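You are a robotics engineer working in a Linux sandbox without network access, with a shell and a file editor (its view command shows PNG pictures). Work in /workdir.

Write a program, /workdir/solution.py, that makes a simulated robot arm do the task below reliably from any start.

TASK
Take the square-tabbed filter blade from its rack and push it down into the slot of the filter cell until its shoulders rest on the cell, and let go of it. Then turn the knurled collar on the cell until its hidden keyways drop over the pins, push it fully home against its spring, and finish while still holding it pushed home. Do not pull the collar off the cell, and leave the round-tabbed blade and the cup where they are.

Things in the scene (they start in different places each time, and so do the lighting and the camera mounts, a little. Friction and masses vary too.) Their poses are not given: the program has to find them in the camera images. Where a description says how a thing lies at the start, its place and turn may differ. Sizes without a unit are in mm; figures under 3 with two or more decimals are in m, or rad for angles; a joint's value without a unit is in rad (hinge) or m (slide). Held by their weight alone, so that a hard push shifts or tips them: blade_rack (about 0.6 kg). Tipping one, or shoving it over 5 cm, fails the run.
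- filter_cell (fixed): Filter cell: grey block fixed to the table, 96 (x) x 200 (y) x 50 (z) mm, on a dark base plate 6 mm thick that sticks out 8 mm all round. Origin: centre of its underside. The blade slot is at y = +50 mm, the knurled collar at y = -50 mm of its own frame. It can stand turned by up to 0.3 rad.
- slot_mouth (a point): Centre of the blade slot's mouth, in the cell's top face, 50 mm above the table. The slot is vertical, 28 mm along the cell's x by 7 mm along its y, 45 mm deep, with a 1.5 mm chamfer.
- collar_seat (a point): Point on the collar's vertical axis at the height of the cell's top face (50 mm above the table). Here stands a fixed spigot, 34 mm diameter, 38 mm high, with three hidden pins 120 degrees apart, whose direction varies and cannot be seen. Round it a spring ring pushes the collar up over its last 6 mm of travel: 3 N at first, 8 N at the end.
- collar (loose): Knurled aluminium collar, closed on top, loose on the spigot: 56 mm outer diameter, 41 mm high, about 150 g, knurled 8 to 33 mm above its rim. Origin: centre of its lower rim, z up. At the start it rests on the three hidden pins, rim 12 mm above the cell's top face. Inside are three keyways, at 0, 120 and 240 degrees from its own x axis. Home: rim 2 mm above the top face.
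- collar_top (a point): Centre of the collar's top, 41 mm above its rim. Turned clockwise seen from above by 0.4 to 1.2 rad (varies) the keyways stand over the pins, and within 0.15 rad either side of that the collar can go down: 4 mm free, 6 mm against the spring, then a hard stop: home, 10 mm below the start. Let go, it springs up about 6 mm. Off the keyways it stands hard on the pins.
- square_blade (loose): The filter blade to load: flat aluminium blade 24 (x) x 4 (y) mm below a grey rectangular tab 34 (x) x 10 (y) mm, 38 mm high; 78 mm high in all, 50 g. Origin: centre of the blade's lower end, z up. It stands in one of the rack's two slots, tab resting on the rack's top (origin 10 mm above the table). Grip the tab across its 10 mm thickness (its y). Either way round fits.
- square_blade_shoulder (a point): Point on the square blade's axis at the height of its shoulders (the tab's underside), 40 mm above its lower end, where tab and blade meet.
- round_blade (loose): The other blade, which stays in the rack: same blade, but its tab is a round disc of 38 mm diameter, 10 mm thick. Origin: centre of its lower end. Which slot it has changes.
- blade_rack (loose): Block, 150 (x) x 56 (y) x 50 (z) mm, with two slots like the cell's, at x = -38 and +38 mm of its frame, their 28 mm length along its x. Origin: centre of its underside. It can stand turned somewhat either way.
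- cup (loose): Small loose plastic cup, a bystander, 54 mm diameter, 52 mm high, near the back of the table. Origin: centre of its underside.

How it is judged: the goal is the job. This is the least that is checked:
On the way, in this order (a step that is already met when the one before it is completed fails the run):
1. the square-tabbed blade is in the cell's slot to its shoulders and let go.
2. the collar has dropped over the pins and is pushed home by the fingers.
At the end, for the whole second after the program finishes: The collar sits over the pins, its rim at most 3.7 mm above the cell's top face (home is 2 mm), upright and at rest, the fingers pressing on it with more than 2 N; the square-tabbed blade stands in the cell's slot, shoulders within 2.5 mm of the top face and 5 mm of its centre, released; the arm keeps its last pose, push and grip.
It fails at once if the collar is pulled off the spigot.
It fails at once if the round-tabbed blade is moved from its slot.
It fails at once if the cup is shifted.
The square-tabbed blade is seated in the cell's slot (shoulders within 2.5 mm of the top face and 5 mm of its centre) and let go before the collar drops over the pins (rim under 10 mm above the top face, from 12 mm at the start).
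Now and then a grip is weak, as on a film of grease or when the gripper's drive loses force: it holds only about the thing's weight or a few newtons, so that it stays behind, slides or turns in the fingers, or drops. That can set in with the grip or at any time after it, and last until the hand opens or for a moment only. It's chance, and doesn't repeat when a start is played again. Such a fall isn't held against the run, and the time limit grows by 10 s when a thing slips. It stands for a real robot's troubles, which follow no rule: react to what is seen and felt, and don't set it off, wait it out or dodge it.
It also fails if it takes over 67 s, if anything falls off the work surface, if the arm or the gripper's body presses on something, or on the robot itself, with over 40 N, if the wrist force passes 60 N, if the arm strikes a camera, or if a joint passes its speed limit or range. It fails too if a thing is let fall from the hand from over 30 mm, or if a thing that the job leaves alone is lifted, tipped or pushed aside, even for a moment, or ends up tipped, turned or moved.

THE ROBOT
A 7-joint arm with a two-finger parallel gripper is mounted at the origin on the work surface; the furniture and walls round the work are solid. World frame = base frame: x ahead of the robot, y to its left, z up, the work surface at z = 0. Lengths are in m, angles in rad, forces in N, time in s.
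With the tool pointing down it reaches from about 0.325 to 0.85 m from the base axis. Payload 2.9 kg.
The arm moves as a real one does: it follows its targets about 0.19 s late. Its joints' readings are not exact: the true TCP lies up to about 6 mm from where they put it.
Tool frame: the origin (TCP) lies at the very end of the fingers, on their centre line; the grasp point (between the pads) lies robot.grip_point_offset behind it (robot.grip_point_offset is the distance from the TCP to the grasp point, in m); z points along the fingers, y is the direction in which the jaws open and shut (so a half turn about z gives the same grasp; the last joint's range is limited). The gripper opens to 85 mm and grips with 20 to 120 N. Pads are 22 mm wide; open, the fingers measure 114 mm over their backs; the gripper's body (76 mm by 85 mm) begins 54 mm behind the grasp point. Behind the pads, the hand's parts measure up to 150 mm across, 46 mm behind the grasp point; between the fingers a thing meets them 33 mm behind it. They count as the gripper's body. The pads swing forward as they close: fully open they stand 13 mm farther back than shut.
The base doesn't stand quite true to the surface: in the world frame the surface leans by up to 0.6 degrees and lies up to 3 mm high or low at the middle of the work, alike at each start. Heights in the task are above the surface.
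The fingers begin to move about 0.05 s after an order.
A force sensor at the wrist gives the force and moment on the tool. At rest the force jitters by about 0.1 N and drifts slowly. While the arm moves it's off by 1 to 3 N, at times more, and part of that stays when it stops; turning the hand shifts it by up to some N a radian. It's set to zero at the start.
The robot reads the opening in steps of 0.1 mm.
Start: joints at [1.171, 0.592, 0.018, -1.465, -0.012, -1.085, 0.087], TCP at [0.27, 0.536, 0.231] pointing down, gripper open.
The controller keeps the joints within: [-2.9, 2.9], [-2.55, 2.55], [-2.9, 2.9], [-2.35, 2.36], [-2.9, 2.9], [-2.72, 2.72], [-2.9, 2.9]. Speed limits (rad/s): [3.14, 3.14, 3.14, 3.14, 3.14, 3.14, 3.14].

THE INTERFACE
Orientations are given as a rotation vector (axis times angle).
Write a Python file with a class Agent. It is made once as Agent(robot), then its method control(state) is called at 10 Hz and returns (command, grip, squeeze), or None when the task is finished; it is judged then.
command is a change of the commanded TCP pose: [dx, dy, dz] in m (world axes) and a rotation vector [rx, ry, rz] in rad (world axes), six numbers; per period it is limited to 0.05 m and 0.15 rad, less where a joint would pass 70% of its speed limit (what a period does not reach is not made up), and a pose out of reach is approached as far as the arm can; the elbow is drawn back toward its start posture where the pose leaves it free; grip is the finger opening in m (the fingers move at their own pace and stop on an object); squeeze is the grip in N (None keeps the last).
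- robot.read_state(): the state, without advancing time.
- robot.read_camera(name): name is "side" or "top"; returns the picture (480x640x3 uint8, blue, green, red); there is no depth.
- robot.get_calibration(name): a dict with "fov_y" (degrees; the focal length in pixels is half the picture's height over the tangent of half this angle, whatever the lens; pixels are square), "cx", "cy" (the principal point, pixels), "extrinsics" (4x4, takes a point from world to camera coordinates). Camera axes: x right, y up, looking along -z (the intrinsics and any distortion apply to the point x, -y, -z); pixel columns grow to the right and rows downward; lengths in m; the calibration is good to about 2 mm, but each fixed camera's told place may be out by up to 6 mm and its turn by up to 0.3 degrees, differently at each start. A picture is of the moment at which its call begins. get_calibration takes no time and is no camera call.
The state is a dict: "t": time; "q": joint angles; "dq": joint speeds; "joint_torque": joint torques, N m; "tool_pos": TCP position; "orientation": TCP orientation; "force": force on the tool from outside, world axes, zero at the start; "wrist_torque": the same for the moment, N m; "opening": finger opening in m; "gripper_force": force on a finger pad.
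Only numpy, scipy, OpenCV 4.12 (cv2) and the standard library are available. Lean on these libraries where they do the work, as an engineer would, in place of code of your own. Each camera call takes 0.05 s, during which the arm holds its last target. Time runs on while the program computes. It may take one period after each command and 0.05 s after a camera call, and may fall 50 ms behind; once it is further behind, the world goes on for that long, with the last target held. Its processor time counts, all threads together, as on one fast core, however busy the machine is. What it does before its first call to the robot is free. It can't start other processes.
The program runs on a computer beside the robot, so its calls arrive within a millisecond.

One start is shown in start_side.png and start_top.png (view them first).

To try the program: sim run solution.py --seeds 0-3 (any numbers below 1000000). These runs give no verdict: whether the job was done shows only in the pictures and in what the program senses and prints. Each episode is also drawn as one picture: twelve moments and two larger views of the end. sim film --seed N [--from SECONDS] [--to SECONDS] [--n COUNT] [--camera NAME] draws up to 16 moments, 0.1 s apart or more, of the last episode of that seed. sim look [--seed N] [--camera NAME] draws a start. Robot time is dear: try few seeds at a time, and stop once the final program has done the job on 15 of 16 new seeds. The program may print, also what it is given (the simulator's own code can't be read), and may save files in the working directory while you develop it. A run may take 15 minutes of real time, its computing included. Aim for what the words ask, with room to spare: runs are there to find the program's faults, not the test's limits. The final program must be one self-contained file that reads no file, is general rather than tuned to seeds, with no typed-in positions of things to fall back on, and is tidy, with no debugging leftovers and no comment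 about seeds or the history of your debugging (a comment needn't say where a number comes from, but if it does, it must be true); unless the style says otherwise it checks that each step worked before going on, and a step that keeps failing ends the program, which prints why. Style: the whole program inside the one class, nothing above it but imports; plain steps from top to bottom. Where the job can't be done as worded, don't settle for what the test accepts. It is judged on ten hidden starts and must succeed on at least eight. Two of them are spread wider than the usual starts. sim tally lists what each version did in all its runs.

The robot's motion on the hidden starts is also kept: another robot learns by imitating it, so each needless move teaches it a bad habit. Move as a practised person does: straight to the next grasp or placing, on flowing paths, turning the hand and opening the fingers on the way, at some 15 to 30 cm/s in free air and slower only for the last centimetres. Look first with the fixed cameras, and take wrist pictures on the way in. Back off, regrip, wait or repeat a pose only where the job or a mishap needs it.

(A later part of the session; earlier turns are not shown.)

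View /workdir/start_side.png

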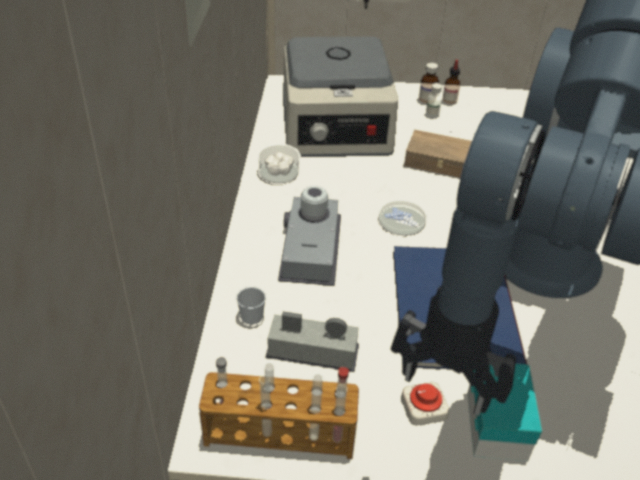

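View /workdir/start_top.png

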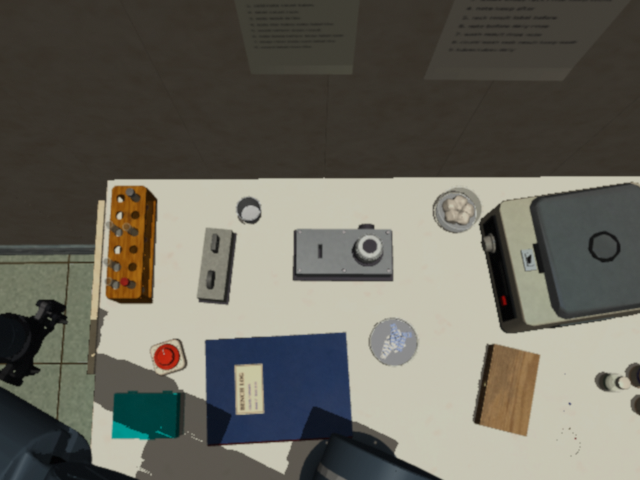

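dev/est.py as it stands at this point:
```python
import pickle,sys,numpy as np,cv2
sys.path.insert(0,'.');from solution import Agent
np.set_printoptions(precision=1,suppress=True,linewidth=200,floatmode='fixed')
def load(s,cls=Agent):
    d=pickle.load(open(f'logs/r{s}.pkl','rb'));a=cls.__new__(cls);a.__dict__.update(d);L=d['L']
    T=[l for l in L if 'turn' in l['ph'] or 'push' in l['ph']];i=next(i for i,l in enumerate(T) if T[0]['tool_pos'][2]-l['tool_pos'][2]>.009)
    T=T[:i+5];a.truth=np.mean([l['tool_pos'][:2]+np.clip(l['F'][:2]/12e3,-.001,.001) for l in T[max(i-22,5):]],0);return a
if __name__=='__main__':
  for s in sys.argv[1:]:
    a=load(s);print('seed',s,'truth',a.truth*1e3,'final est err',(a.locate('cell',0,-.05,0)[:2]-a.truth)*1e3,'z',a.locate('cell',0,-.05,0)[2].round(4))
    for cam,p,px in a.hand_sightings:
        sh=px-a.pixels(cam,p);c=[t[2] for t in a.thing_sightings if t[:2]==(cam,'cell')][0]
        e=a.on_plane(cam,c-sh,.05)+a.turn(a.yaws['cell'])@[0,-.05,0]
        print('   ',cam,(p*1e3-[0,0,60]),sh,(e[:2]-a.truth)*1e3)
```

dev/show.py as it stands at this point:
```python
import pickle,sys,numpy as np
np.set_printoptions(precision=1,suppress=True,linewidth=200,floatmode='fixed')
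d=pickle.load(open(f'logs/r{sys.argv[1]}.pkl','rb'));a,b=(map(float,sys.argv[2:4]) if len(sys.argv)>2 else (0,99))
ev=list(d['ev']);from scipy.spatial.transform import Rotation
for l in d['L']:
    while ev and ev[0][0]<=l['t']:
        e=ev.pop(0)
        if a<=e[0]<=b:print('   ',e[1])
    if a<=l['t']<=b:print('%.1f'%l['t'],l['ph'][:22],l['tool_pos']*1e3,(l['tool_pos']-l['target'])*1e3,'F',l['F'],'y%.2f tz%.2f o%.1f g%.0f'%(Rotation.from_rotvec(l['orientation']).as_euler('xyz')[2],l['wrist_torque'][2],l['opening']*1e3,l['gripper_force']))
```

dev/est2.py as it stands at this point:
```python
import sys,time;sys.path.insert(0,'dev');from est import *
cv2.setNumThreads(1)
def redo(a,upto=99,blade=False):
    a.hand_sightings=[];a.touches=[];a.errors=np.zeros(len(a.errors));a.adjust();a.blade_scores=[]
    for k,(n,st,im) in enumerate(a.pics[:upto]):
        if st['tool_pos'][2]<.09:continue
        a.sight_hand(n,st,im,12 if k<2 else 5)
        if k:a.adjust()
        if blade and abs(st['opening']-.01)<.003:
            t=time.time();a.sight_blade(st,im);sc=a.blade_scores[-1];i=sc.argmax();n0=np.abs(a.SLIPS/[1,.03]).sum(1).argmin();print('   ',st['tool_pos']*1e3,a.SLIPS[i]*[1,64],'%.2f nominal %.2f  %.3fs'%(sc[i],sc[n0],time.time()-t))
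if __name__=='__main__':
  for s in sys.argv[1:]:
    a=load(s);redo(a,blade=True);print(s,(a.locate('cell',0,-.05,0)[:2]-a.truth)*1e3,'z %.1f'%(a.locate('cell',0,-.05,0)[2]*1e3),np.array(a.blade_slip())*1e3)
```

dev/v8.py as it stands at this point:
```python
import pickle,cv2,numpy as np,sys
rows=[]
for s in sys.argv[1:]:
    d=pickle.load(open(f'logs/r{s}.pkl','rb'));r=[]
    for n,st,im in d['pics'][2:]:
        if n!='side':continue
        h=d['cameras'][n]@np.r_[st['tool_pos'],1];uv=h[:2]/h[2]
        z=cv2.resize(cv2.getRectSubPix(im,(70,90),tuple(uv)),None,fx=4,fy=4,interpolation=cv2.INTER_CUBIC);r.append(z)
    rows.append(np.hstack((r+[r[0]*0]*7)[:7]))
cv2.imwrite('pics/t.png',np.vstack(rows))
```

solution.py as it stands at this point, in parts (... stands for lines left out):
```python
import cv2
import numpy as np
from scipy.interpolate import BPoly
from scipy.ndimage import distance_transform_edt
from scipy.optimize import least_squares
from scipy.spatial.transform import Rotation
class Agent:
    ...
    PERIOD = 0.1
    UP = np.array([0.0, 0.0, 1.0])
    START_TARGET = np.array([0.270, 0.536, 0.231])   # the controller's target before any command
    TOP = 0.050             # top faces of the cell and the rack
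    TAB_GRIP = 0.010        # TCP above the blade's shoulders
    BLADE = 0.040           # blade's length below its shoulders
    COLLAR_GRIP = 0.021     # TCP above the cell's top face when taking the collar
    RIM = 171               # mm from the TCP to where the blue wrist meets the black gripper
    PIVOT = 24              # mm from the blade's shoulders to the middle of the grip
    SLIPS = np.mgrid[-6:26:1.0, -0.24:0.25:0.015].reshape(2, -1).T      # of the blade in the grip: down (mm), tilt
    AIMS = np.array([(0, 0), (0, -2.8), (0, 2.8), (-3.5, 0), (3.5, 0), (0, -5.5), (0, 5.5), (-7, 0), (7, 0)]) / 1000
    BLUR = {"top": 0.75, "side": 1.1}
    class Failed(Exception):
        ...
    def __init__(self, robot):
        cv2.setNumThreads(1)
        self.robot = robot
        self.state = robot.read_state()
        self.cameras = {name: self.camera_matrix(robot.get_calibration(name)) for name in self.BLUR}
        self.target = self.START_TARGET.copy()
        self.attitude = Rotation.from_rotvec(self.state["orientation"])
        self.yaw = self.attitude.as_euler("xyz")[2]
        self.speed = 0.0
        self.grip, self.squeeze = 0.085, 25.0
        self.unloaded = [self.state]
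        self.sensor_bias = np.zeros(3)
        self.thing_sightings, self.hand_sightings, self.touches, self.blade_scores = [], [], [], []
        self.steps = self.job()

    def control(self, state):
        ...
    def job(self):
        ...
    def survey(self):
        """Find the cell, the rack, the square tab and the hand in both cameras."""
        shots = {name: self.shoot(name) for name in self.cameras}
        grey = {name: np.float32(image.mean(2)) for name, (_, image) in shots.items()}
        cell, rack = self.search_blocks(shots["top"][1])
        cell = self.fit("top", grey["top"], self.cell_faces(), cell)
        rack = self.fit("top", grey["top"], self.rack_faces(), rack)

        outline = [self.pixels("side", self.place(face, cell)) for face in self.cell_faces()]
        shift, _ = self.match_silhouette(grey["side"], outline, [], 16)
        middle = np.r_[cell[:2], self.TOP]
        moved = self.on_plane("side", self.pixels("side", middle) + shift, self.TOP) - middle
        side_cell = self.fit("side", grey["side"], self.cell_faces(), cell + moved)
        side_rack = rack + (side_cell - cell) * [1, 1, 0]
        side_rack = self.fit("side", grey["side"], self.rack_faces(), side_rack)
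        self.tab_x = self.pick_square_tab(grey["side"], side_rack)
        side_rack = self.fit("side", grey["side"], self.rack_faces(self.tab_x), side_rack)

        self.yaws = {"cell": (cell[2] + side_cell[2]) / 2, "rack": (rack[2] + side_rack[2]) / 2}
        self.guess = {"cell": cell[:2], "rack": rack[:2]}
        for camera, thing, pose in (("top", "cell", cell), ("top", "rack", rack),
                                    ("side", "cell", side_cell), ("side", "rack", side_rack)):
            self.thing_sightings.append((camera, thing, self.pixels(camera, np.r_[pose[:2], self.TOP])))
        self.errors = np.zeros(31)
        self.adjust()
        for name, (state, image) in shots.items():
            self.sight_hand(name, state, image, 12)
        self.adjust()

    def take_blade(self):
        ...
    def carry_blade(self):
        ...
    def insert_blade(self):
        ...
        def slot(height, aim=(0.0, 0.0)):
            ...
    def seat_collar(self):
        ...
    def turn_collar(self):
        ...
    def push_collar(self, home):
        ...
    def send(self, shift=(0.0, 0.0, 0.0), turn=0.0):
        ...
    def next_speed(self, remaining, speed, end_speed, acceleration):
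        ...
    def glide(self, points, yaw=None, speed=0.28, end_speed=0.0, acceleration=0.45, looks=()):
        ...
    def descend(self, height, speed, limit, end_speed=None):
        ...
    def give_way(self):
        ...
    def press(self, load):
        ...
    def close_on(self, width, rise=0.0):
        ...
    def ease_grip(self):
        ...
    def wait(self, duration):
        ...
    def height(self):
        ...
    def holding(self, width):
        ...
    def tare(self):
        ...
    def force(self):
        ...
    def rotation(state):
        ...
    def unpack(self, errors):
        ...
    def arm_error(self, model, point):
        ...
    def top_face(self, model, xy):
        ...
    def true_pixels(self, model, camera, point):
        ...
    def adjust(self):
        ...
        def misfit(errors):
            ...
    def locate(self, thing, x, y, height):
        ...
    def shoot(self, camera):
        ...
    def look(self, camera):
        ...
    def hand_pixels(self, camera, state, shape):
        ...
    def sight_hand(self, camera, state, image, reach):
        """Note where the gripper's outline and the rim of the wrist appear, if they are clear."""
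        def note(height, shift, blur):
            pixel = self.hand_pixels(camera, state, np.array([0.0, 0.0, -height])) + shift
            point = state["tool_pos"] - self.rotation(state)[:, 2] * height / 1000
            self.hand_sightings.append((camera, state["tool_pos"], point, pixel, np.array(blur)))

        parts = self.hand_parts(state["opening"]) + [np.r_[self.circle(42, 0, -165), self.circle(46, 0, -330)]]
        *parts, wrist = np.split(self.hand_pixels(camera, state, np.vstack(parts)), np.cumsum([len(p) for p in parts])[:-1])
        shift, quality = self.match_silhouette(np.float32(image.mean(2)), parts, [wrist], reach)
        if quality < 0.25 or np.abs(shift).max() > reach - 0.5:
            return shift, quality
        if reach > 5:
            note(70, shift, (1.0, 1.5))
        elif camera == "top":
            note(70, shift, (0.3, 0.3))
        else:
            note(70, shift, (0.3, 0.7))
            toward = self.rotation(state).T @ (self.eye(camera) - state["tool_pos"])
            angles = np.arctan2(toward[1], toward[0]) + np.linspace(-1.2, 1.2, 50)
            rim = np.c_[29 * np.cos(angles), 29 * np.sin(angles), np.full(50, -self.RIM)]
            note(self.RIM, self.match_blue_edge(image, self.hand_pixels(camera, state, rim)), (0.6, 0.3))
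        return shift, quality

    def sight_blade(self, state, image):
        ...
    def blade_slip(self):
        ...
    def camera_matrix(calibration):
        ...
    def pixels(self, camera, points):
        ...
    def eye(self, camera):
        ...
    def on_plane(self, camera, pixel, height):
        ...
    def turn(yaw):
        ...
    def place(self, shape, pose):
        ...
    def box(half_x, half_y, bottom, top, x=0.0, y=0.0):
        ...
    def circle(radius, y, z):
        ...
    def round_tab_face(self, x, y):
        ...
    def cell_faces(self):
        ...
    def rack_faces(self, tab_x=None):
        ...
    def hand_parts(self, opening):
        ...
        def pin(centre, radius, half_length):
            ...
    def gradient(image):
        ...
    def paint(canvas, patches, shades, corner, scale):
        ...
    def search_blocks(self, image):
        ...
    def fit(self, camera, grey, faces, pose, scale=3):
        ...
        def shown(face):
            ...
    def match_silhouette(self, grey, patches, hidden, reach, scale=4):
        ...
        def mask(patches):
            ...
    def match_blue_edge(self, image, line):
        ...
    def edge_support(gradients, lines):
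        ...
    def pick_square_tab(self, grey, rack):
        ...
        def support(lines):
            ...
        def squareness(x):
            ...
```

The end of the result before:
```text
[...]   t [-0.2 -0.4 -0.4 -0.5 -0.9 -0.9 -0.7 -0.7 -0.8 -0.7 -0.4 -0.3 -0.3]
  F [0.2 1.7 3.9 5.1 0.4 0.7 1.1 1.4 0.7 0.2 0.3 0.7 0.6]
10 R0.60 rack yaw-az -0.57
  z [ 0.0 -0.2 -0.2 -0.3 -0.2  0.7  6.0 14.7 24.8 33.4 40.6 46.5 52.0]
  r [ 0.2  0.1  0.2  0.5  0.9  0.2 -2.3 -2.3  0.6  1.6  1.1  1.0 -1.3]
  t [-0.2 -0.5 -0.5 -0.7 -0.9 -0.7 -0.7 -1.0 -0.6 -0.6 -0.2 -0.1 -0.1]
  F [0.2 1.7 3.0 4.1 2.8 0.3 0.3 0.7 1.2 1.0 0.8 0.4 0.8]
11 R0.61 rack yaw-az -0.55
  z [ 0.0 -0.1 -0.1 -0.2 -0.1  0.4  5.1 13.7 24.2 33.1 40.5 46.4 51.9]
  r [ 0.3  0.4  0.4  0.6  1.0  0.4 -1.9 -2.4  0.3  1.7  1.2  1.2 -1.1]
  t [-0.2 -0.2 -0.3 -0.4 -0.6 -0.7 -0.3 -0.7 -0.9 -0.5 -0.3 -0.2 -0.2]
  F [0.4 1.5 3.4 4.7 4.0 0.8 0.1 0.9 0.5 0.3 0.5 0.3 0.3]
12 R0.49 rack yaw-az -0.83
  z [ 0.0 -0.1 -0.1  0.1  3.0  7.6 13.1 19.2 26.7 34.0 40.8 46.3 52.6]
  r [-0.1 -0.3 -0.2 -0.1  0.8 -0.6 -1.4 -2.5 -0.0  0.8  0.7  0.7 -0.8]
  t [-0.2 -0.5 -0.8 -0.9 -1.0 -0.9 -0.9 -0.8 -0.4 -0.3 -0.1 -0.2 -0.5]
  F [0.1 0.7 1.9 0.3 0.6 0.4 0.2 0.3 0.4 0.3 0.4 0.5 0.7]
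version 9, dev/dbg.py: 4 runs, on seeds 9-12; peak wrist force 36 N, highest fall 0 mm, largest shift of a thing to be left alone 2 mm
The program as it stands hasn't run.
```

```bash
cd /workdir && cat > dev/est3.py <<'E'
import sys,time;sys.path.insert(0,'dev');from est import *
for s in sys.argv[1:]:
    a=load(s);L=a.L;t1=min(l['t'] for l in L if l['ph']=='insert_blade/descend');n=sum(st['t']<t1 for _,st,_ in a.pics)
    H=a.hand_sightings;tools=[st['tool_pos'] for _,st,_ in a.pics[:n]]
    H=[h for h in H if any(np.array_equal(h[1],t) for t in tools)]
    def e(H):
        a.hand_sightings=H;a.touches=[];a.errors=np.zeros(31);a.adjust();a.adjust();return (a.locate('cell',0,-.05,0)-np.r_[a.truth,0])*1e3
    T=[l for l in L if 'turn' in l['ph'] or 'push' in l['ph']][6:];P=np.array([l['tool_pos'][:2] for l in T]);F=np.array([l['F'][:2] for l in T])
    zs=[l['tool_pos'][2] for l in L if l['ph'].startswith('insert')][-1]-a.hang
    print(s,'cell',a.truth*1e3,'all',e(H),'top',e([h for h in H if h[0]=='top'])[:2],'side',e([h for h in H if h[0]=='side'])[:2],'ntop',sum(h[0]=='top' for h in H),'zs %.1f'%(zs*1e3),'y rng',(np.array([P[:,1].min(),P[:,1].max()])-a.truth[1])*1e3,F[[P[:,1].argmin(),P[:,1].argmax()],1])
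E
python dev/est3.py 1 3 4 5 6 7 8 9 10 11 12; python dev/show.py 11 8.5 16 | cut -c1-120
```

```text
1 cell [ 459.4 -115.6] all [-3.5  1.2 50.3] top [-3.5  1.2] side [-3.5  1.2] ntop 0 zs 47.9 y rng [-0.1  1.0] [-3.1  1.9]
3 cell [465.7 -47.6] all [ 1.1 -7.9 50.2] top [ 1.1 -7.9] side [ 1.1 -7.9] ntop 0 zs 47.8 y rng [-0.7  0.8] [ -0.7 -12.0]
4 cell [ 465.9 -126.1] all [-2.0 -3.2 49.9] top [-2.0 -3.2] side [-2.0 -3.2] ntop 0 zs 48.2 y rng [-1.6  1.5] [ 0.7 -3.4]
5 cell [426.9  45.0] all [ 0.4 -2.2 50.1] top [ 0.4 -2.2] side [ 0.4 -2.2] ntop 0 zs 47.1 y rng [-0.4  0.7] [ -0.2 -14.3]
6 cell [537.5 -41.0] all [ 0.8  0.8 47.9] top [-0.2 -0.6] side [ 0.9 -0.3] ntop 3 zs 48.5 y rng [-0.7  1.3] [-0.7 -8.6]
7 cell [464.3 -16.1] all [ 0.5  0.3 48.1] top [ 1.2 -0.0] side [ 0.5 -0.5] ntop 3 zs 48.1 y rng [-1.3  1.1] [-0.6 -7.9]
8 cell [499.0 -69.9] all [-0.8 -0.4 47.1] top [-0.7 -1.4] side [-0.8 -1.2] ntop 3 zs 46.5 y rng [-0.9  1.5] [ 3.5 -2.6]
9 cell [509.8 -62.0] all [-0.5 -1.2 47.6] top [ 1.1 -1.0] side [-0.8  2.4] ntop 3 zs 46.0 y rng [-1.2  1.4] [ 4.9 -3.1]
10 cell [ 392.4 -180.9] all [-0.6  3.6 48.1] top [-3.2  2.9] side [-0.6  3.5] ntop 3 zs 47.5 y rng [-1.2  1.0] [ 2.1 -7.3]
11 cell [ 405.9 -149.9] all [ 0.0 -2.1 45.9] top [-0.9 -2.4] side [ 0.1 -0.3] ntop 3 zs 45.3 y rng [-1.0  1.3] [ 5.2 -3.5]
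12 cell [481.0  12.0] all [ 0.7  1.1 48.7] top [0.2 1.0] side [0.6 0.9] ntop 3 zs 48.9 y rng [-0.8  1.2] [-0.7 -9.1]
8.5 insert_blade/glide [433.6 -56.1 110.3] [ 0.2 -0.5  6.7] F [ 0.1 -0.3 -0.7] y-0.28 tz0.02 o9.6 g26
8.6 insert_blade/descend [433.3 -56.0 107.0] [-0.2 -0.3  4.4] F [0.0 0.0 0.0] y-0.28 tz0.03 o9.6 g26
8.7 insert_blade/descend [433.2 -55.9 104.9] [-0.3 -0.2  3.2] F [ 0.0  0.4 -0.3] y-0.28 tz0.03 o9.6 g26
8.8 insert_blade/descend [433.4 -55.9 103.7] [-0.1 -0.2  3.0] F [ 0.1  0.2 -0.2] y-0.28 tz0.02 o9.6 g26
8.9 insert_blade/descend [433.6 -55.9 102.8] [ 0.1 -0.2  3.1] F [ 0.1 -0.1  0.1] y-0.28 tz0.03 o9.6 g26
9.0 insert_blade/descend [433.6 -55.9 101.8] [ 0.2 -0.2  3.2] F [ 0.1 -0.1 -0.2] y-0.28 tz0.02 o9.6 g26
9.1 insert_blade/descend [433.6 -55.9 100.8] [ 0.1 -0.2  3.1] F [-0.0 -0.1 -0.0] y-0.28 tz0.02 o9.6 g26
9.2 insert_blade/descend [433.5 -55.9  99.7] [ 0.1 -0.2  3.1] F [ 0.3 -0.0  0.0] y-0.28 tz0.02 o9.6 g26
9.3 insert_blade/descend [433.5 -55.9  98.7] [ 0.1 -0.2  3.0] F [ 0.1  0.1 -0.0] y-0.28 tz0.02 o9.6 g26
9.4 insert_blade/descend [433.5 -55.9  97.7] [ 0.1 -0.2  3.0] F [0.2 0.2 0.1] y-0.28 tz0.03 o9.6 g26
9.5 insert_blade [433.6 -55.9  96.9] [ 0.2 -0.3 -8.0] F [-1.1  1.4 10.1] y-0.28 tz0.01 o9.6 g28
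9.6 insert_blade/wait [433.7 -56.0  96.7] [ 0.2 -0.3 -8.2] F [-2.3  2.6 19.4] y-0.28 tz0.02 o9.6 g29
9.7 insert_blade/wait [433.7 -56.0  96.8] [ 0.2 -0.3 -8.2] F [-2.2  2.6 18.5] y-0.28 tz0.01 o9.6 g29
9.8 insert_blade/glide [433.3 -55.7  97.2] [ 0.2  1.0 -8.8] F [ 0.4 -0.0  0.1] y-0.28 tz0.04 o9.6 g26
9.9 insert_blade/glide [431.3 -55.1  98.4] [-1.6  2.3 -8.3] F [-0.4 -0.0 -0.1] y-0.28 tz0.02 o9.6 g26
10.0 insert_blade/glide [430.6 -54.6 100.7] [-2.2  3.5 -6.7] F [ 0.0  0.3 -0.2] y-0.28 tz0.03 o9.6 g26
10.1 insert_blade/glide [430.9 -55.1 103.3] [-1.8  3.3 -4.3] F [0.5 0.1 0.2] y-0.28 tz0.02 o9.6 g26
10.2 insert_blade/descend [430.8 -55.2 105.1] [-1.9  3.1 -1.6] F [ 0.7  0.2 -0.2] y-0.28 tz0.02 o9.6 g26
10.3 insert_blade/descend [431.5 -56.6 106.6] [-1.2  1.8  0.9] F [ 0.6 -0.2  0.1] y-0.28 tz0.02 o9.6 g26
10.4 insert_blade/descend [432.5 -56.7 107.0] [-0.2  1.7  2.4] F [ 0.3  0.5 -0.2] y-0.28 tz0.03 o9.6 g26
10.5 insert_blade/descend [432.3 -57.7 107.0] [-0.4  0.7  3.4] F [ 0.4  0.2 -0.3] y-0.28 tz0.04 o9.6 g26
10.6 insert_blade/descend [432.2 -58.2 107.0] [-0.5  0.1  4.4] F [ 0.1  0.0 -0.2] y-0.28 tz0.03 o9.6 g26
10.7 insert_blade/descend [432.2 -58.7 107.0] [-0.5 -0.4  5.4] F [ 0.3  0.3 -0.1] y-0.28 tz0.03 o9.6 g26
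10.8 insert_blade/descend [432.2 -59.1 107.0] [-0.5 -0.8  6.4] F [-0.1  0.1 -0.1] y-0.28 tz0.03 o9.6 g26
10.9 insert_blade/descend [434.2 -59.9 106.5] [ 1.5 -1.5  6.9] F [ 0.6 -0.0 -0.2] y-0.28 tz0.01 o9.6 g26
11.0 insert_blade/descend [434.3 -60.6 104.5] [ 1.6 -2.2  5.9] F [-0.0 -0.0 -0.4] y-0.28 tz0.02 o9.6 g26
11.1 insert_blade/descend [434.6 -60.4 102.5] [ 1.9 -2.0  4.9] F [-0.0 -0.0 -0.4] y-0.28 tz0.02 o9.6 g26
11.2 insert_blade/descend [435.3 -59.5 100.9] [ 2.6 -1.2  4.3] F [0.1 0.1 0.0] y-0.28 tz0.02 o9.6 g26
11.3 insert_blade/descend [435.5 -59.3  99.7] [ 2.8 -1.0  4.1] F [0.7 0.1 0.2] y-0.28 tz0.02 o9.6 g26
11.4 insert_blade/descend [433.8 -59.3  98.2] [ 1.1 -0.9  3.6] F [-0.0  0.1 -0.4] y-0.28 tz0.01 o9.6 g26
11.5 insert_blade [433.4 -59.2  97.1] [ 0.7 -0.9 -8.0] F [-0.4  1.2 14.2] y-0.28 tz0.02 o9.6 g29
11.6 insert_blade/wait [433.6 -59.4  97.0] [ 0.9 -1.0 -8.0] F [-2.0  2.4 20.3] y-0.28 tz0.02 o9.6 g29
11.7 insert_blade/wait [433.6 -59.4  97.1] [ 0.9 -1.0 -8.0] F [-1.9  2.1 19.0] y-0.28 tz0.02 o9.6 g29
11.8 insert_blade/glide [432.8 -59.0  97.4] [-0.3 -1.9 -8.3] F [ 0.7  0.1 -0.6] y-0.28 tz0.02 o9.6 g26
11.9 insert_blade/glide [430.7 -58.4  99.0] [-2.7 -2.7 -7.4] F [ 0.0  0.2 -0.3] y-0.28 tz0.02 o9.6 g26
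12.0 insert_blade/glide [430.3 -57.9 101.1] [-3.5 -3.3 -5.7] F [0.5 0.3 0.1] y-0.28 tz0.01 o9.6 g26
12.1 insert_blade/glide [430.2 -57.1 103.1] [-3.8 -3.4 -4.1] F [0.4 0.5 0.1] y-0.28 tz0.02 o9.6 g26
12.2 insert_blade/glide [431.5 -56.1 105.1] [-2.7 -3.1 -2.5] F [0.2 0.0 0.0] y-0.28 tz0.01 o9.6 g26
12.3 insert_blade/descend [433.2 -54.8 106.5] [-1.1 -1.8 -0.2] F [ 0.5  0.2 -0.2] y-0.28 tz0.03 o9.6 g26
12.4 insert_blade/descend [433.7 -53.7 107.1] [-0.6 -0.7  1.5] F [ 0.3  0.2 -0.2] y-0.28 tz0.03 o9.6 g26
12.5 insert_blade/descend [433.9 -53.2 107.2] [-0.3 -0.2  2.6] F [ 0.3  0.3 -0.2] y-0.28 tz0.02 o9.6 g26
12.6 insert_blade/descend [434.0 -53.2 107.3] [-0.3 -0.2  3.6] F [ 0.0 -0.1 -0.1] y-0.28 tz0.02 o9.6 g26
12.7 insert_blade/descend [433.9 -53.1 107.2] [-0.3 -0.2  4.6] F [ 0.3  0.2 -0.3] y-0.28 tz0.03 o9.6 g26
12.8 insert_blade/descend [433.9 -53.2 107.2] [-0.3 -0.2  5.6] F [ 0.4 -0.0 -0.2] y-0.28 tz0.02 o9.6 g26
12.9 insert_blade/descend [434.0 -53.2 107.2] [-0.2 -0.2  6.6] F [-0.5  0.2 -0.3] y-0.28 tz0.02 o9.6 g26
13.0 insert_blade/descend [436.1 -53.6 106.5] [ 1.9 -0.7  6.8] F [0.7 0.2 0.3] y-0.28 tz0.03 o9.6 g26
13.1 insert_blade/descend [436.1 -54.0 104.4] [ 1.9 -1.0  5.8] F [-0.0  0.2  0.1] y-0.28 tz0.04 o9.6 g26
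13.2 insert_blade/descend [436.3 -54.1 102.5] [ 2.1 -1.1  4.9] F [-0.2 -0.0  0.0] y-0.28 tz0.01 o9.6 g26
13.3 insert_blade/descend [437.1 -52.8 101.0] [2.9 0.2 4.4] F [ 0.1  0.5 -0.2] y-0.28 tz0.02 o9.6 g26
13.4 insert_blade/descend [436.9 -52.4  99.7] [2.7 0.6 4.1] F [ 0.5  0.7 -0.3] y-0.27 tz0.02 o9.6 g26
13.5 insert_blade/descend [435.3 -53.1  98.2] [ 1.1 -0.2  3.6] F [-0.1 -0.2  0.1] y-0.27 tz0.02 o9.6 g26
13.6 insert_blade/descend [435.0 -53.6  97.1] [ 0.7 -0.6  3.4] F [-0.1  0.3 -0.4] y-0.28 tz0.03 o9.6 g26
13.7 insert_blade/descend [434.7 -53.3  95.9] [ 0.5 -0.4  3.3] F [ 0.0  0.1 -0.2] y-0.28 tz0.02 o9.6 g26
13.8 insert_blade/descend [434.5 -53.4  94.8] [ 0.3 -0.4  3.2] F [-0.2  0.1 -0.1] y-0.28 tz0.02 o9.6 g26
13.9 insert_blade/descend [434.4 -53.3  93.7] [ 0.2 -0.4  3.1] F [ 0.2  0.3 -0.2] y-0.28 tz0.03 o9.6 g26
14.0 insert_blade/descend [434.4 -53.3  92.7] [ 0.1 -0.3  3.1] F [0.4 0.4 0.1] y-0.28 tz0.03 o9.6 g26
14.1 insert_blade/descend [434.3 -53.2  91.7] [ 0.1 -0.3  4.6] F [ 0.1  0.3 -0.0] y-0.28 tz0.03 o9.6 g26
14.2 insert_blade/descend [434.3 -53.2  90.7] [ 0.1 -0.2  7.5] F [ 0.1  0.2 -0.1] y-0.28 tz0.03 o9.6 g26
14.3 insert_blade/descend [434.5 -53.2  89.1] [ 0.3 -0.2 10.5] F [ 0.1  0.3 -0.1] y-0.28 tz0.03 o9.8 g10
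14.4 insert_blade/descend [434.6 -53.1  86.2] [ 0.4 -0.2 12.1] F [-0.0  0.3  0.1] y-0.28 tz0.03 o9.8 g10
14.5 insert_blade/descend [434.4 -53.1  82.1] [ 0.2 -0.2 12.5] F [ 0.2 -0.1 -0.2] y-0.28 tz0.03 o9.8 g10
14.6 insert_blade/descend [434.2 -53.1  77.5] [ 0.0 -0.2 11.9] F [ 0.3  0.4 -0.2] y-0.28 tz0.02 o9.8 g10
14.7 insert_blade/descend [434.2 -53.2  73.0] [-0.1 -0.2 10.2] F [ 0.1  0.8 -0.2] y-0.28 tz0.02 o9.8 g10
14.8 insert_blade/descend [434.1 -53.2  68.8] [-0.1 -0.2  7.6] F [ 0.3  0.5 -0.0] y-0.28 tz0.02 o9.8 g10
14.9 insert_blade/descend [434.1 -53.2  65.2] [-0.2 -0.2  5.1] F [0.4 0.3 0.0] y-0.28 tz0.02 o9.8 g10
15.0 insert_blade/descend [434.1 -53.2  62.8] [-0.2 -0.2  3.6] F [ 0.2  0.1 -0.1] y-0.28 tz0.02 o9.8 g10
15.1 insert_blade/descend [434.2 -53.2  61.4] [-0.0 -0.2  3.2] F [0.1 0.3 0.1] y-0.28 tz0.02 o9.8 g10
15.2 insert_blade/descend [434.4 -53.2  60.4] [ 0.2 -0.2  3.2] F [-0.0  0.2 -0.1] y-0.28 tz0.03 o9.8 g10
15.3 insert_blade/descend [434.5 -53.2  59.4] [ 0.2 -0.2  3.3] F [0.2 0.3 0.2] y-0.28 tz0.02 o9.8 g10
15.4 insert_blade/descend [434.4 -53.1  58.4] [ 0.2 -0.2  3.2] F [ 0.1  0.1 -0.1] y-0.28 tz0.02 o9.8 g10
15.5 insert_blade/descend [434.4 -53.1  57.3] [ 0.1 -0.2  3.1] F [-0.1  0.3 -0.2] y-0.28 tz0.02 o9.8 g10
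15.6 insert_blade [434.5 -53.3  57.0] [ 0.3 -0.3 -2.0] F [-3.2  3.6 25.1] y-0.28 tz0.04 o9.8 g14
15.7 seat_collar/glide [434.6 -53.2  55.8] [  0.3  -0.3 -12.6] F [0.6 0.1 0.1] y-0.28 tz0.03 o15.8 g0
15.8 seat_collar/glide [435.1 -53.4  56.3] [  0.8  -0.4 -26.0] F [ 0.6 -0.1  1.3] y-0.28 tz0.02 o30.6 g0
15.9 seat_collar/glide [432.8 -52.8  56.7] [ -1.4   0.2 -42.4] F [ 0.4 -0.5 -1.3] y-0.28 tz0.02 o35.0 g0
```

```bash
cd /workdir && cat > dev/prep.py <<'E'
import sys;sys.path.insert(0,'dev');from est2 import *
import os
D=pickle.load(open('dev/cal.pkl','rb')) if os.path.exists('dev/cal.pkl') else {}
for s in sys.argv[1:]:
    a=load(s);L=a.L;t1=min(l['t'] for l in L if l['ph']=='insert_blade/descend');tch=a.touches
    if int(s)<6:redo(a)
    early=[st['tool_pos'] for _,st,_ in a.pics if st['t']<t1]
    T=[l for l in L if 'turn' in l['ph'] or 'push' in l['ph']][6:];P=np.array([l['tool_pos'][:2] for l in T]);F=np.array([l['F'][:2] for l in T])
    Q=P+np.clip(F/15e3,-.0007,.0007);truth=(np.percentile(Q,5,0)+np.percentile(Q,95,0))/2
    D[s]=dict(cameras=a.cameras,guess=a.guess,yaws=a.yaws,thing_sightings=a.thing_sightings,hand_sightings=a.hand_sightings,truth=truth,early=[any(np.array_equal(h[1],t) for t in early) for h in a.hand_sightings])
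    print(s,(truth-a.truth)*1e3,len(a.hand_sightings))
pickle.dump(D,open('dev/cal.pkl','wb'))
E
python dev/prep.py 0 1 3 4 5 6 7 8 9 10 11 12
cat > dev/cal.py <<'E'
import sys,pickle,numpy as np;sys.path.insert(0,'.');from solution import Agent
from scipy.optimize import least_squares
np.set_printoptions(precision=1,suppress=True,linewidth=200,floatmode='fixed')
D=pickle.load(open('dev/cal.pkl','rb'));S=list(D)
O=np.array([.48,.08,.05])
def kind(h): return 0 if h[0]=='top' and h[4][0]<1 else 1 if h[0]=='top' else 2 if h[4][0]==.3 else 3 if h[4][0]==.6 else 4
def proj(M,e,P):
    eye=-np.linalg.solve(M[:,:3],M[:,3]);Q=P+np.cross(e[:3],P-eye)+e[3:];h=Q@M[:,:3].T+M[:,3];return h[...,:2]/h[...,2:]
NS=12+3+10+4;NP=12+4+12
def model(sh,p,k):
    arm=(sh[:12]+k*p[16:28]).reshape(3,4)*[.006,.006,.006,.0025]
    return dict(top=p[:6]*np.repeat([.0025,.003],3),side=p[6:12]*np.repeat([.0025,.003],3),cell=p[12:14]*.05,rack=p[14:16]*.05,arm=arm,surf=sh[12:15]*[.005,.005,.0015],bias=sh[15:25].reshape(5,2)*.5,tb=sh[25:29].reshape(2,2)*.2)
ae=lambda m,P:np.c_[np.atleast_2d(P)-O,np.ones(len(np.atleast_2d(P)))]@m['arm'].T
tf=lambda m,xy:np.r_[xy,.05+m['surf']@np.r_[xy-O[:2],1]]
def collar(d,m):
    y=d['yaws']['cell'];p=tf(m,d['guess']['cell']+m['cell']+np.array([np.sin(y),-np.cos(y)])*.05);return p-ae(m,p)[0]
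for d in D.values():
    H=d['hand_sightings'];d['A']=dict(top=np.array([h[0]=='top' for h in H]),tool=np.array([h[1] for h in H]),pt=np.array([h[2] for h in H]),px=np.array([h[3] for h in H]),bl=np.array([h[4] for h in H]),k=np.array([kind(h) for h in H]),early=np.array(d['early']))
def res(d,m,full,raw=False):
    out=[(proj(d['cameras'][c],m[c],tf(m,d['guess'][t]+m[t]))+m['tb'][int(c=='top')]*(t=='cell')-px)/.35 for c,t,px in d['thing_sightings']]
    A=d['A'];P=A['pt']+ae(m,A['tool']);q=np.where(A['top'][:,None],proj(d['cameras']['top'],m['top'],P),proj(d['cameras']['side'],m['side'],P))
    r=(q+m['bias'][A['k']]-A['px'])
    if raw:return r,np.array(out)*.35
    r=r/A['bl'];out.append((r if full else r[A['early']]).ravel())
    if full:out.append((collar(d,m)[:2]-d['truth'])/.0005)
    return 2*np.arcsinh(np.concatenate(out)/2)
def jac(f,x):
    r=f(x);return r,np.array([(f(x+1e-4*e)-r)/1e-4 for e in np.eye(len(x))]).T
def reduced(d,sh,p,k):
    r,J=jac(lambda x:np.r_[res(d,model(x[:NS],x[NS:],k),True),x[NS:]],np.r_[sh,p]);H=J.T@J;g=J.T@r
    K=np.linalg.solve(H[NS:,NS:],np.c_[H[NS:,:NS],g[NS:]]);return H[:NS,:NS]-H[:NS,NS:]@K[:,:-1],g[:NS]-H[:NS,NS:]@K[:,-1],K,r@r+np.linalg.slogdet(H[NS:,NS:])[1]
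def run(k,mask=np.ones(NS),touch=True):
    sh=np.zeros(NS);P={s:np.zeros(NP) for s in S}
    def prior(x):
        m=model(x,np.zeros(NP),0);p=np.array([.485,.126,.0502]);p=p+ae(m,p)[0];return np.r_[x/(mask+1e-4),touch*(p[2]-tf(m,p[:2])[2])/.0005]
    for it in range(7):
        R={s:reduced(D[s],sh,P[s],k) for s in S};r,J=jac(prior,sh);H=J.T@J+sum(x[0] for x in R.values());g=J.T@r+sum(x[1] for x in R.values())
        st=-np.linalg.solve(H,g);old=sh;sh=sh+st
        for s in S:P[s]=P[s]-R[s][2]@np.r_[st,1]
    E=[]
    for s in S:
        x=old-np.linalg.solve(H-R[s][0],g-R[s][1]);p=least_squares(lambda p:np.r_[res(D[s],model(x,p,k),False),p],P[s],ftol=1e-4).x
        E.append((collar(D[s],model(x,p,k))[:2]-D[s]['truth'])*1e3)
    E=np.array(E);print('k',k,'cost %.0f'%(sum(x[3] for x in R.values())+r@r),'rms %.2f %.2f'%tuple(np.sqrt((E**2).mean(0))),'y',E[:,1])
    return sh,P
if __name__=='__main__':
    run(1,np.zeros(NS),False)
    for k in (1,.5,.2,0):sh,P=run(k)
    m=model(sh,np.zeros(NP),0);print(m['arm']*1e3,m['surf']*1e3,m['bias'],m['tb'])
    R=np.vstack([res(D[s],model(sh,P[s],0),True,True)[0] for s in S]);K=np.concatenate([D[s]['A']['k'] for s in S]);print([R[K==k].std(0)*10 for k in range(5)])
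E
python dev/cal.py
```

```text
0 [-0.1 -0.2] 16
1 [-0.0  0.0] 22
3 [-0.0  0.1] 22
4 [ 0.2 -0.1] 22
5 [-0.1  0.2] 22
6 [-0.1  0.2] 22
7 [-0.1 -0.1] 22
8 [0.2 0.2] 22
9 [0.1 0.1] 22
10 [-0.1 -0.2] 16
11 [0.3 0.1] 22
12 [-0.1  0.1] 22
k 1 cost 12228 rms 0.64 1.58 y [ 0.5  2.2  0.5 -1.2  1.0  0.5  0.4 -0.8 -0.7  4.2 -1.6  1.0]
k 1 cost 12848 rms 0.70 2.60 y [ 1.7  3.3  1.5  0.6  2.0  2.3  1.9  0.1  0.4  6.9 -0.7  2.1]
k 0.5 cost 11737 rms 0.71 1.75 y [ 0.3  1.9  0.4 -1.1  1.4  1.0  0.9 -0.3 -0.6  5.2 -0.5  0.9]
k 0.2 cost 10849 rms 0.73 1.49 y [-0.0  1.2 -0.2 -1.6  1.5  0.3  0.6 -0.4 -0.8  4.4 -0.4  0.2]
k 0 cost 10465 rms 0.78 1.41 y [ 0.0  1.0 -0.3 -1.6  1.7  0.1  0.5 -0.3 -0.9  4.0 -0.4  0.0]
[[-1.5  3.4 -5.2  4.6]
 [-6.8 -0.9 -2.1 -8.2]
 [ 0.0 -2.5  4.3  6.9]] [ 3.4 -2.2  6.5] [[-0.2 -0.3]
 [ 0.1 -0.4]
 [-0.1 -0.8]
 [ 0.0 -1.0]
 [-0.2 -0.1]] [[-0.1 -0.2]
 [-0.2  0.1]]
[array([50.6, 56.2]), array([54.7, 57.2]), array([ 90.5, 152.5]), array([ 92.7, 158.9]), array([113.2, 188.0])]
```

```bash
cd /workdir && python - <<'E'
s=open('dev/cal.py').read()
s=s.replace("    for it in range(7):\n","    global LIN\n    for it in range(8):\n        LIN=it<3\n").replace("    return 2*np.arcsinh(np.concatenate(out)/2)","    return np.concatenate(out) if LIN else 2*np.arcsinh(np.concatenate(out)/2)")
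open('dev/cal.py','w').write(s)
E
python dev/cal.py
```

```text
k 1 cost 1289 rms 0.64 1.58 y [ 0.5  2.2  0.5 -1.2  1.0  0.5  0.4 -0.8 -0.7  4.2 -1.6  1.0]
k 1 cost 1256 rms 0.68 1.65 y [ 0.4  1.9  0.3 -1.5  0.9  0.5  0.2 -1.1 -1.0  4.3 -2.0  0.9]
k 0.5 cost 1197 rms 0.70 1.39 y [-0.1  1.4 -0.1 -1.7  1.0  0.4  0.4 -0.7 -0.9  3.7 -1.2  0.5]
k 0.2 cost 1169 rms 0.76 1.24 y [-0.1  1.0 -0.4 -1.7  1.3  0.2  0.4 -0.4 -0.8  3.3 -0.9  0.1]
k 0 cost 1164 rms 0.81 1.19 y [-0.1  0.9 -0.6 -1.7  1.4  0.1  0.4 -0.4 -0.8  3.1 -0.7 -0.0]
[[-2.1  4.0 -4.7  1.3]
 [-8.0 -0.5 -1.0 -1.8]
 [-0.5  2.2  2.1  1.5]] [ 4.0 -0.0  1.0] [[-0.1 -0.3]
 [-0.0 -0.3]
 [ 0.0 -0.6]
 [ 0.1 -0.7]
 [-0.5 -0.2]] [[-0.0  0.1]
 [-0.1  0.1]]
[array([1.2, 1.4]), array([2.8, 2.9]), array([2.9, 6.2]), array([3.7, 2.3]), array([2.6, 3.0])]
```

```bash
cd /workdir && python dev/show.py 10 0 14 | grep sight; python dev/v8.py 10 11; python dev/show.py 10 8 13 | cut -c1-110 | sed -n '1~2p'
```

View /workdir/pics/t.png

```text
    sight top at [269. 536. 231.]: [-1.05 -2.15] 0.55
    sight side at [269. 536. 231.]: [-1.95 -1.05] 0.36
    sight top at [368. 452. 230.]: [ 0.25 -0.35] 0.47
    sight top at [408. 412. 216.]: [ 0.25 -0.05] 0.42
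    sight side at [447. 374. 199.]: [ 0.35 -0.25] 0.62
    sight side at [480. 345. 175.]: [0.05 1.15] 0.62
    sight side at [499. 332. 112.]: [-0.05  0.25] 0.62
    sight side at [440.  46. 167.]: [0.55 0.15] 0.31
    sight side at [418. -64. 157.]: [ 0.75 -0.35] 0.23
    sight side at [415. -78. 148.]: [ 0.85 -0.25] 0.23
    sight side at [412. -80. 124.]: [ 0.45 -0.45] 0.21
    sight side at [ 393. -156.  132.]: [ 0.55 -0.35] 0.27
8.0 insert_blade/glide [411.9 -79.7 117.0] [-0.3 -0.0  8.8] F [-0.5 -0.6 -0.5] y-0.21 tz-0.01 o9.6 g26
8.2 insert_blade/glide [412.5 -79.8 111.2] [ 0.3 -0.2  5.9] F [-0.4  0.1  0.0] y-0.21 tz0.00 o9.6 g26
8.4 insert_blade/descend [412.1 -79.8 106.5] [-0.1 -0.2  3.2] F [-0.0 -0.2 -0.1] y-0.21 tz-0.01 o9.6 g26
8.6 insert_blade/descend [412.4 -79.8 104.5] [ 0.2 -0.2  3.2] F [-0.1 -0.1  0.0] y-0.21 tz-0.00 o9.6 g26
8.8 insert_blade/descend [412.3 -79.8 102.5] [ 0.1 -0.2  3.1] F [-0.3 -0.4 -0.3] y-0.21 tz-0.00 o9.6 g26
9.0 insert_blade/descend [412.3 -79.8 100.4] [ 0.1 -0.2  3.0] F [-0.2 -0.0 -0.1] y-0.21 tz0.00 o9.6 g26
9.2 insert_blade [412.4 -80.0  98.9] [ 0.2 -0.4 -8.0] F [-1.7  1.4 15.9] y-0.21 tz0.00 o9.6 g28
9.4 insert_blade/wait [412.5 -80.1  98.7] [ 0.3 -0.5 -8.2] F [-2.9  2.1 23.6] y-0.21 tz0.01 o9.6 g30
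9.6 insert_blade/glide [410.1 -79.0 100.3] [-1.7  2.5 -8.2] F [ 0.1 -0.2 -0.4] y-0.21 tz-0.01 o9.6 g26
9.8 insert_blade/descend [408.7 -79.7 105.0] [-2.9  2.6 -3.3] F [-0.4 -0.8 -0.1] y-0.21 tz-0.01 o9.6 g26
10.0 insert_blade/descend [411.4 -81.3 108.4] [-0.2  1.1  2.1] F [-0.0 -0.1 -0.1] y-0.21 tz-0.02 o9.6 g26
10.2 insert_blade/descend [411.4 -81.3 108.3] [-0.2  1.1  4.0] F [-0.2 -0.0 -0.5] y-0.21 tz-0.01 o9.6 g26
10.4 insert_blade/descend [411.4 -81.7 108.3] [-0.3  0.6  6.0] F [ 0.2  0.1 -0.1] y-0.21 tz-0.02 o9.6 g26
10.6 insert_blade/descend [412.8 -84.0 106.0] [ 1.1 -1.6  5.7] F [-0.2 -0.2 -0.5] y-0.21 tz0.00 o9.6 g26
10.8 insert_blade/descend [413.4 -84.7 102.7] [ 1.8 -2.3  4.4] F [-0.1 -0.3  0.2] y-0.21 tz-0.00 o9.6 g26
11.0 insert_blade/descend [414.4 -83.8 100.4] [ 2.7 -1.5  4.1] F [ 0.2  0.3 -0.2] y-0.21 tz-0.01 o9.6 g26
11.2 insert_blade/descend [412.2 -83.1  97.6] [ 0.6 -0.7  3.3] F [-0.0 -0.0 -0.2] y-0.21 tz0.00 o9.6 g26
11.4 insert_blade/descend [411.9 -82.8  95.5] [ 0.3 -0.4  3.1] F [-0.1 -0.1 -0.2] y-0.21 tz-0.01 o9.6 g26
11.6 insert_blade/descend [411.8 -82.7  93.4] [ 0.2 -0.3  7.6] F [ 0.0 -0.1 -0.0] y-0.21 tz-0.01 o9.6 g26
11.8 insert_blade/descend [412.0 -82.6  88.9] [ 0.4 -0.2 12.1] F [ 0.1 -0.0 -0.1] y-0.21 tz-0.01 o9.8 g10
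12.0 insert_blade/descend [411.6 -82.6  80.2] [ 0.0 -0.2 12.1] F [ 0.1 -0.4 -0.3] y-0.21 tz-0.00 o9.8 g10
12.2 insert_blade/descend [411.6 -82.6  71.4] [-0.1 -0.2  8.1] F [ 0.3 -0.6 -0.1] y-0.21 tz-0.01 o9.8 g10
12.4 insert_blade/descend [411.5 -82.6  65.0] [-0.2 -0.2  3.8] F [-0.0 -0.3  0.0] y-0.21 tz0.01 o9.8 g10
12.6 insert_blade/descend [411.8 -82.6  62.5] [ 0.1 -0.2  3.2] F [ 0.0  0.0 -0.1] y-0.21 tz-0.00 o9.8 g10
12.8 insert_blade/descend [411.8 -82.6  60.5] [ 0.2 -0.2  3.2] F [ 0.1 -0.0 -0.1] y-0.21 tz0.00 o9.8 g10
13.0 insert_blade [411.7 -82.7  58.9] [ 0.1 -0.3 -2.0] F [-2.2  2.4 19.9] y-0.21 tz0.00 o9.8 g12
```

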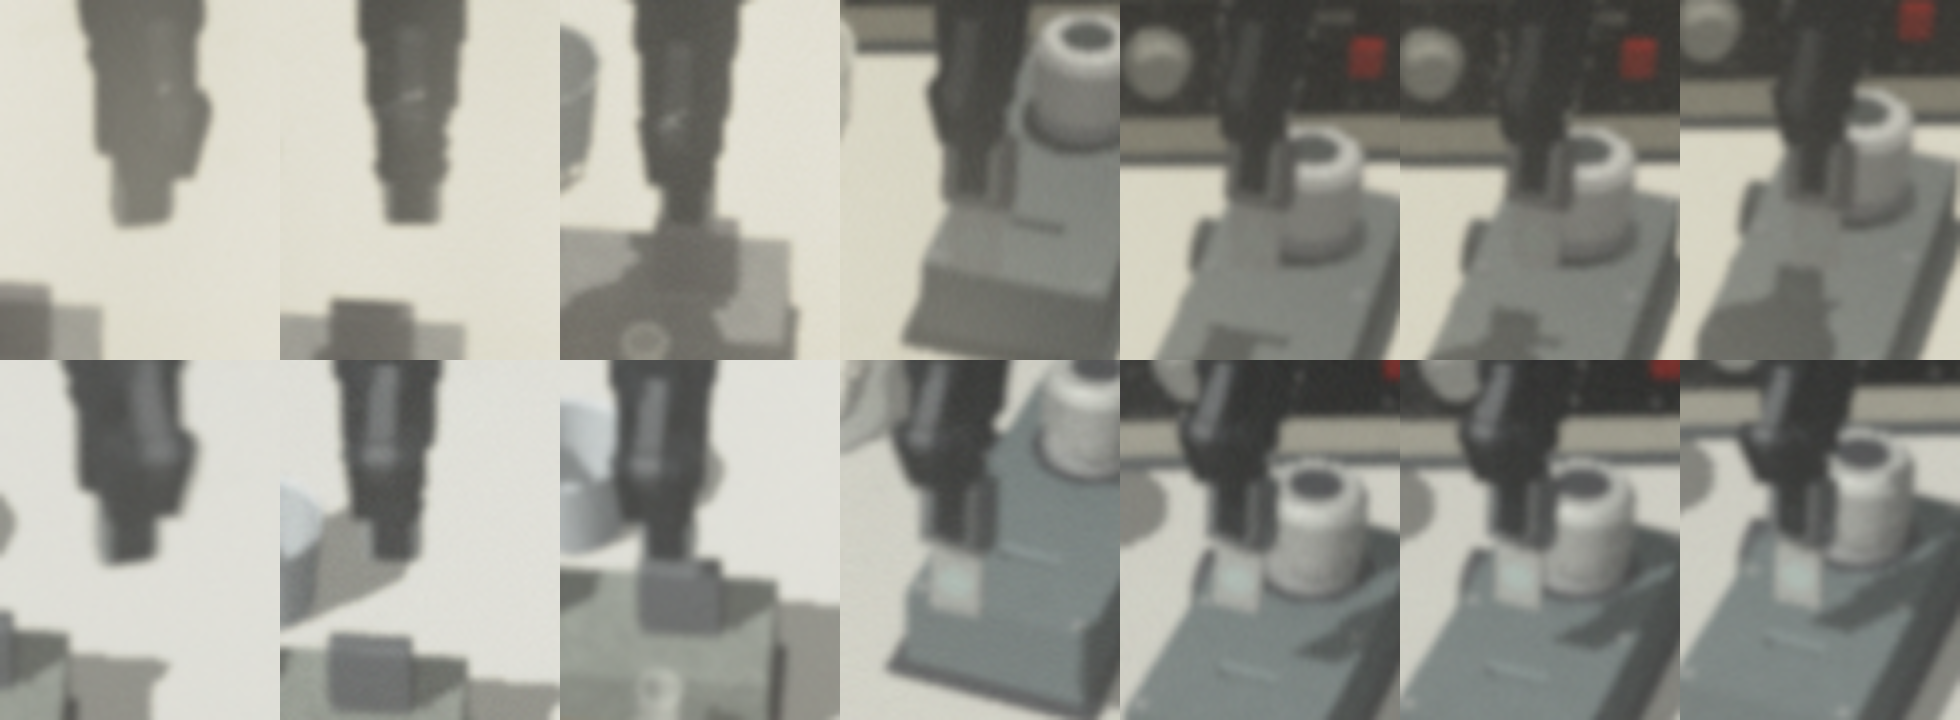

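```bash
cd /workdir && sed -i 's/if quality < 0.25 or/if quality < 0.16 or/' solution.py && sed -i 's/if int(s)<6:redo(a)/redo(a)/' dev/prep.py && python dev/prep.py 0 1 3 4 5 6 7 8 9 10 11 12 | cut -d']' -f2 | xargs; cat > dev/cal2.py <<'E'
import sys;sys.path.insert(0,'dev');from cal import *
run(1,np.zeros(NS),False)
for name,mask in (('all',np.ones(NS)),('nobias',np.r_[np.ones(15),np.zeros(14)]),('arm only',np.r_[np.ones(12),np.zeros(17)])):
    print(name);sh,P=run(.25,mask);m=model(sh,np.zeros(NP),0);print((m['arm']*1e3).ravel(),m['surf']*1e3,m['bias'].ravel())
    print([round(collar(D[s],model(sh,P[s],.25))[2]*1e3,1) for s in S]);print(np.std([P[s][:12] for s in S],0),np.mean([P[s][:12] for s in S],0))
E
python dev/cal2.py
```

```text
16 22 22 22 22 22 22 22 22 22 22 22
k 1 cost 1295 rms 0.65 1.62 y [ 0.5  2.2  0.5 -1.2  1.0  0.5  0.4 -0.8 -0.7  4.3 -1.6  1.0]
all
k 0.25 cost 1179 rms 0.67 1.27 y [-0.1  1.1 -0.4 -1.7  1.2  0.2  0.4 -0.5 -0.8  3.4 -0.9  0.2]
[-2.7  3.9 -4.9  1.3 -7.1 -0.1 -1.0 -1.8 -0.3  2.4  2.1  1.4] [3.6 0.3 1.0] [-0.1 -0.3  0.0 -0.2  0.0 -0.6  0.1 -0.7 -0.5 -0.2]
[np.float64(49.4), np.float64(49.8), np.float64(49.5), np.float64(50.5), np.float64(49.2), np.float64(49.7), np.float64(49.6), np.float64(49.7), np.float64(50.0), np.float64(49.2), np.float64(49.5), np.float64(49.8)]
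[0.5 0.7 0.6 0.6 0.4 0.4 1.0 0.5 0.8 0.4 0.8 0.6] [-0.1  0.1 -0.2  0.0 -0.1 -0.0 -0.0 -0.2  0.2  0.0  0.0  0.2]
nobias
k 0.25 cost 1194 rms 0.66 1.28 y [ 0.1  1.2 -0.1 -1.7  1.6  0.5  0.7 -0.2 -0.6  3.2 -1.0  0.5]
[-5.2  4.2 -4.8  0.9 -8.4 -2.4  2.0 -1.6  0.2  0.5  4.3  2.9] [3.7 0.6 1.6] [-0.0 -0.0  0.0 -0.0 -0.0 -0.0  0.0 -0.0 -0.0  0.0]
[np.float64(48.3), np.float64(48.4), np.float64(48.2), np.float64(49.1), np.float64(48.1), np.float64(48.5), np.float64(48.4), np.float64(48.4), np.float64(48.7), np.float64(47.7), np.float64(48.1), np.float64(48.6)]
[0.5 0.7 0.6 0.6 0.4 0.4 1.0 0.5 0.8 0.4 0.8 0.6] [-0.2  0.1 -0.3  0.1 -0.1  0.0  0.0 -0.3  0.2 -0.0  0.1  0.3]
arm only
k 0.25 cost 1198 rms 0.68 1.30 y [ 0.1  1.3 -0.1 -1.8  1.6  0.3  0.7 -0.3 -0.7  3.3 -0.9  0.5]
[-4.2  4.2 -4.8  1.0 -8.7 -1.8  2.2 -2.1 -0.1  0.3  5.7  1.5] [0.0 0.0 0.0] [-0.0 -0.0  0.0 -0.0 -0.0  0.0  0.0 -0.0 -0.0  0.0]
[np.float64(48.3), np.float64(48.4), np.float64(48.1), np.float64(49.1), np.float64(48.2), np.float64(48.2), np.float64(48.3), np.float64(48.3), np.float64(48.5), np.float64(47.9), np.float64(48.2), np.float64(48.5)]
[0.5 0.7 0.6 0.6 0.4 0.4 1.0 0.5 0.8 0.4 0.8 0.6] [-0.1  0.0 -0.3  0.1 -0.1  0.1 -0.0 -0.4  0.2 -0.0 -0.0  0.4]
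```

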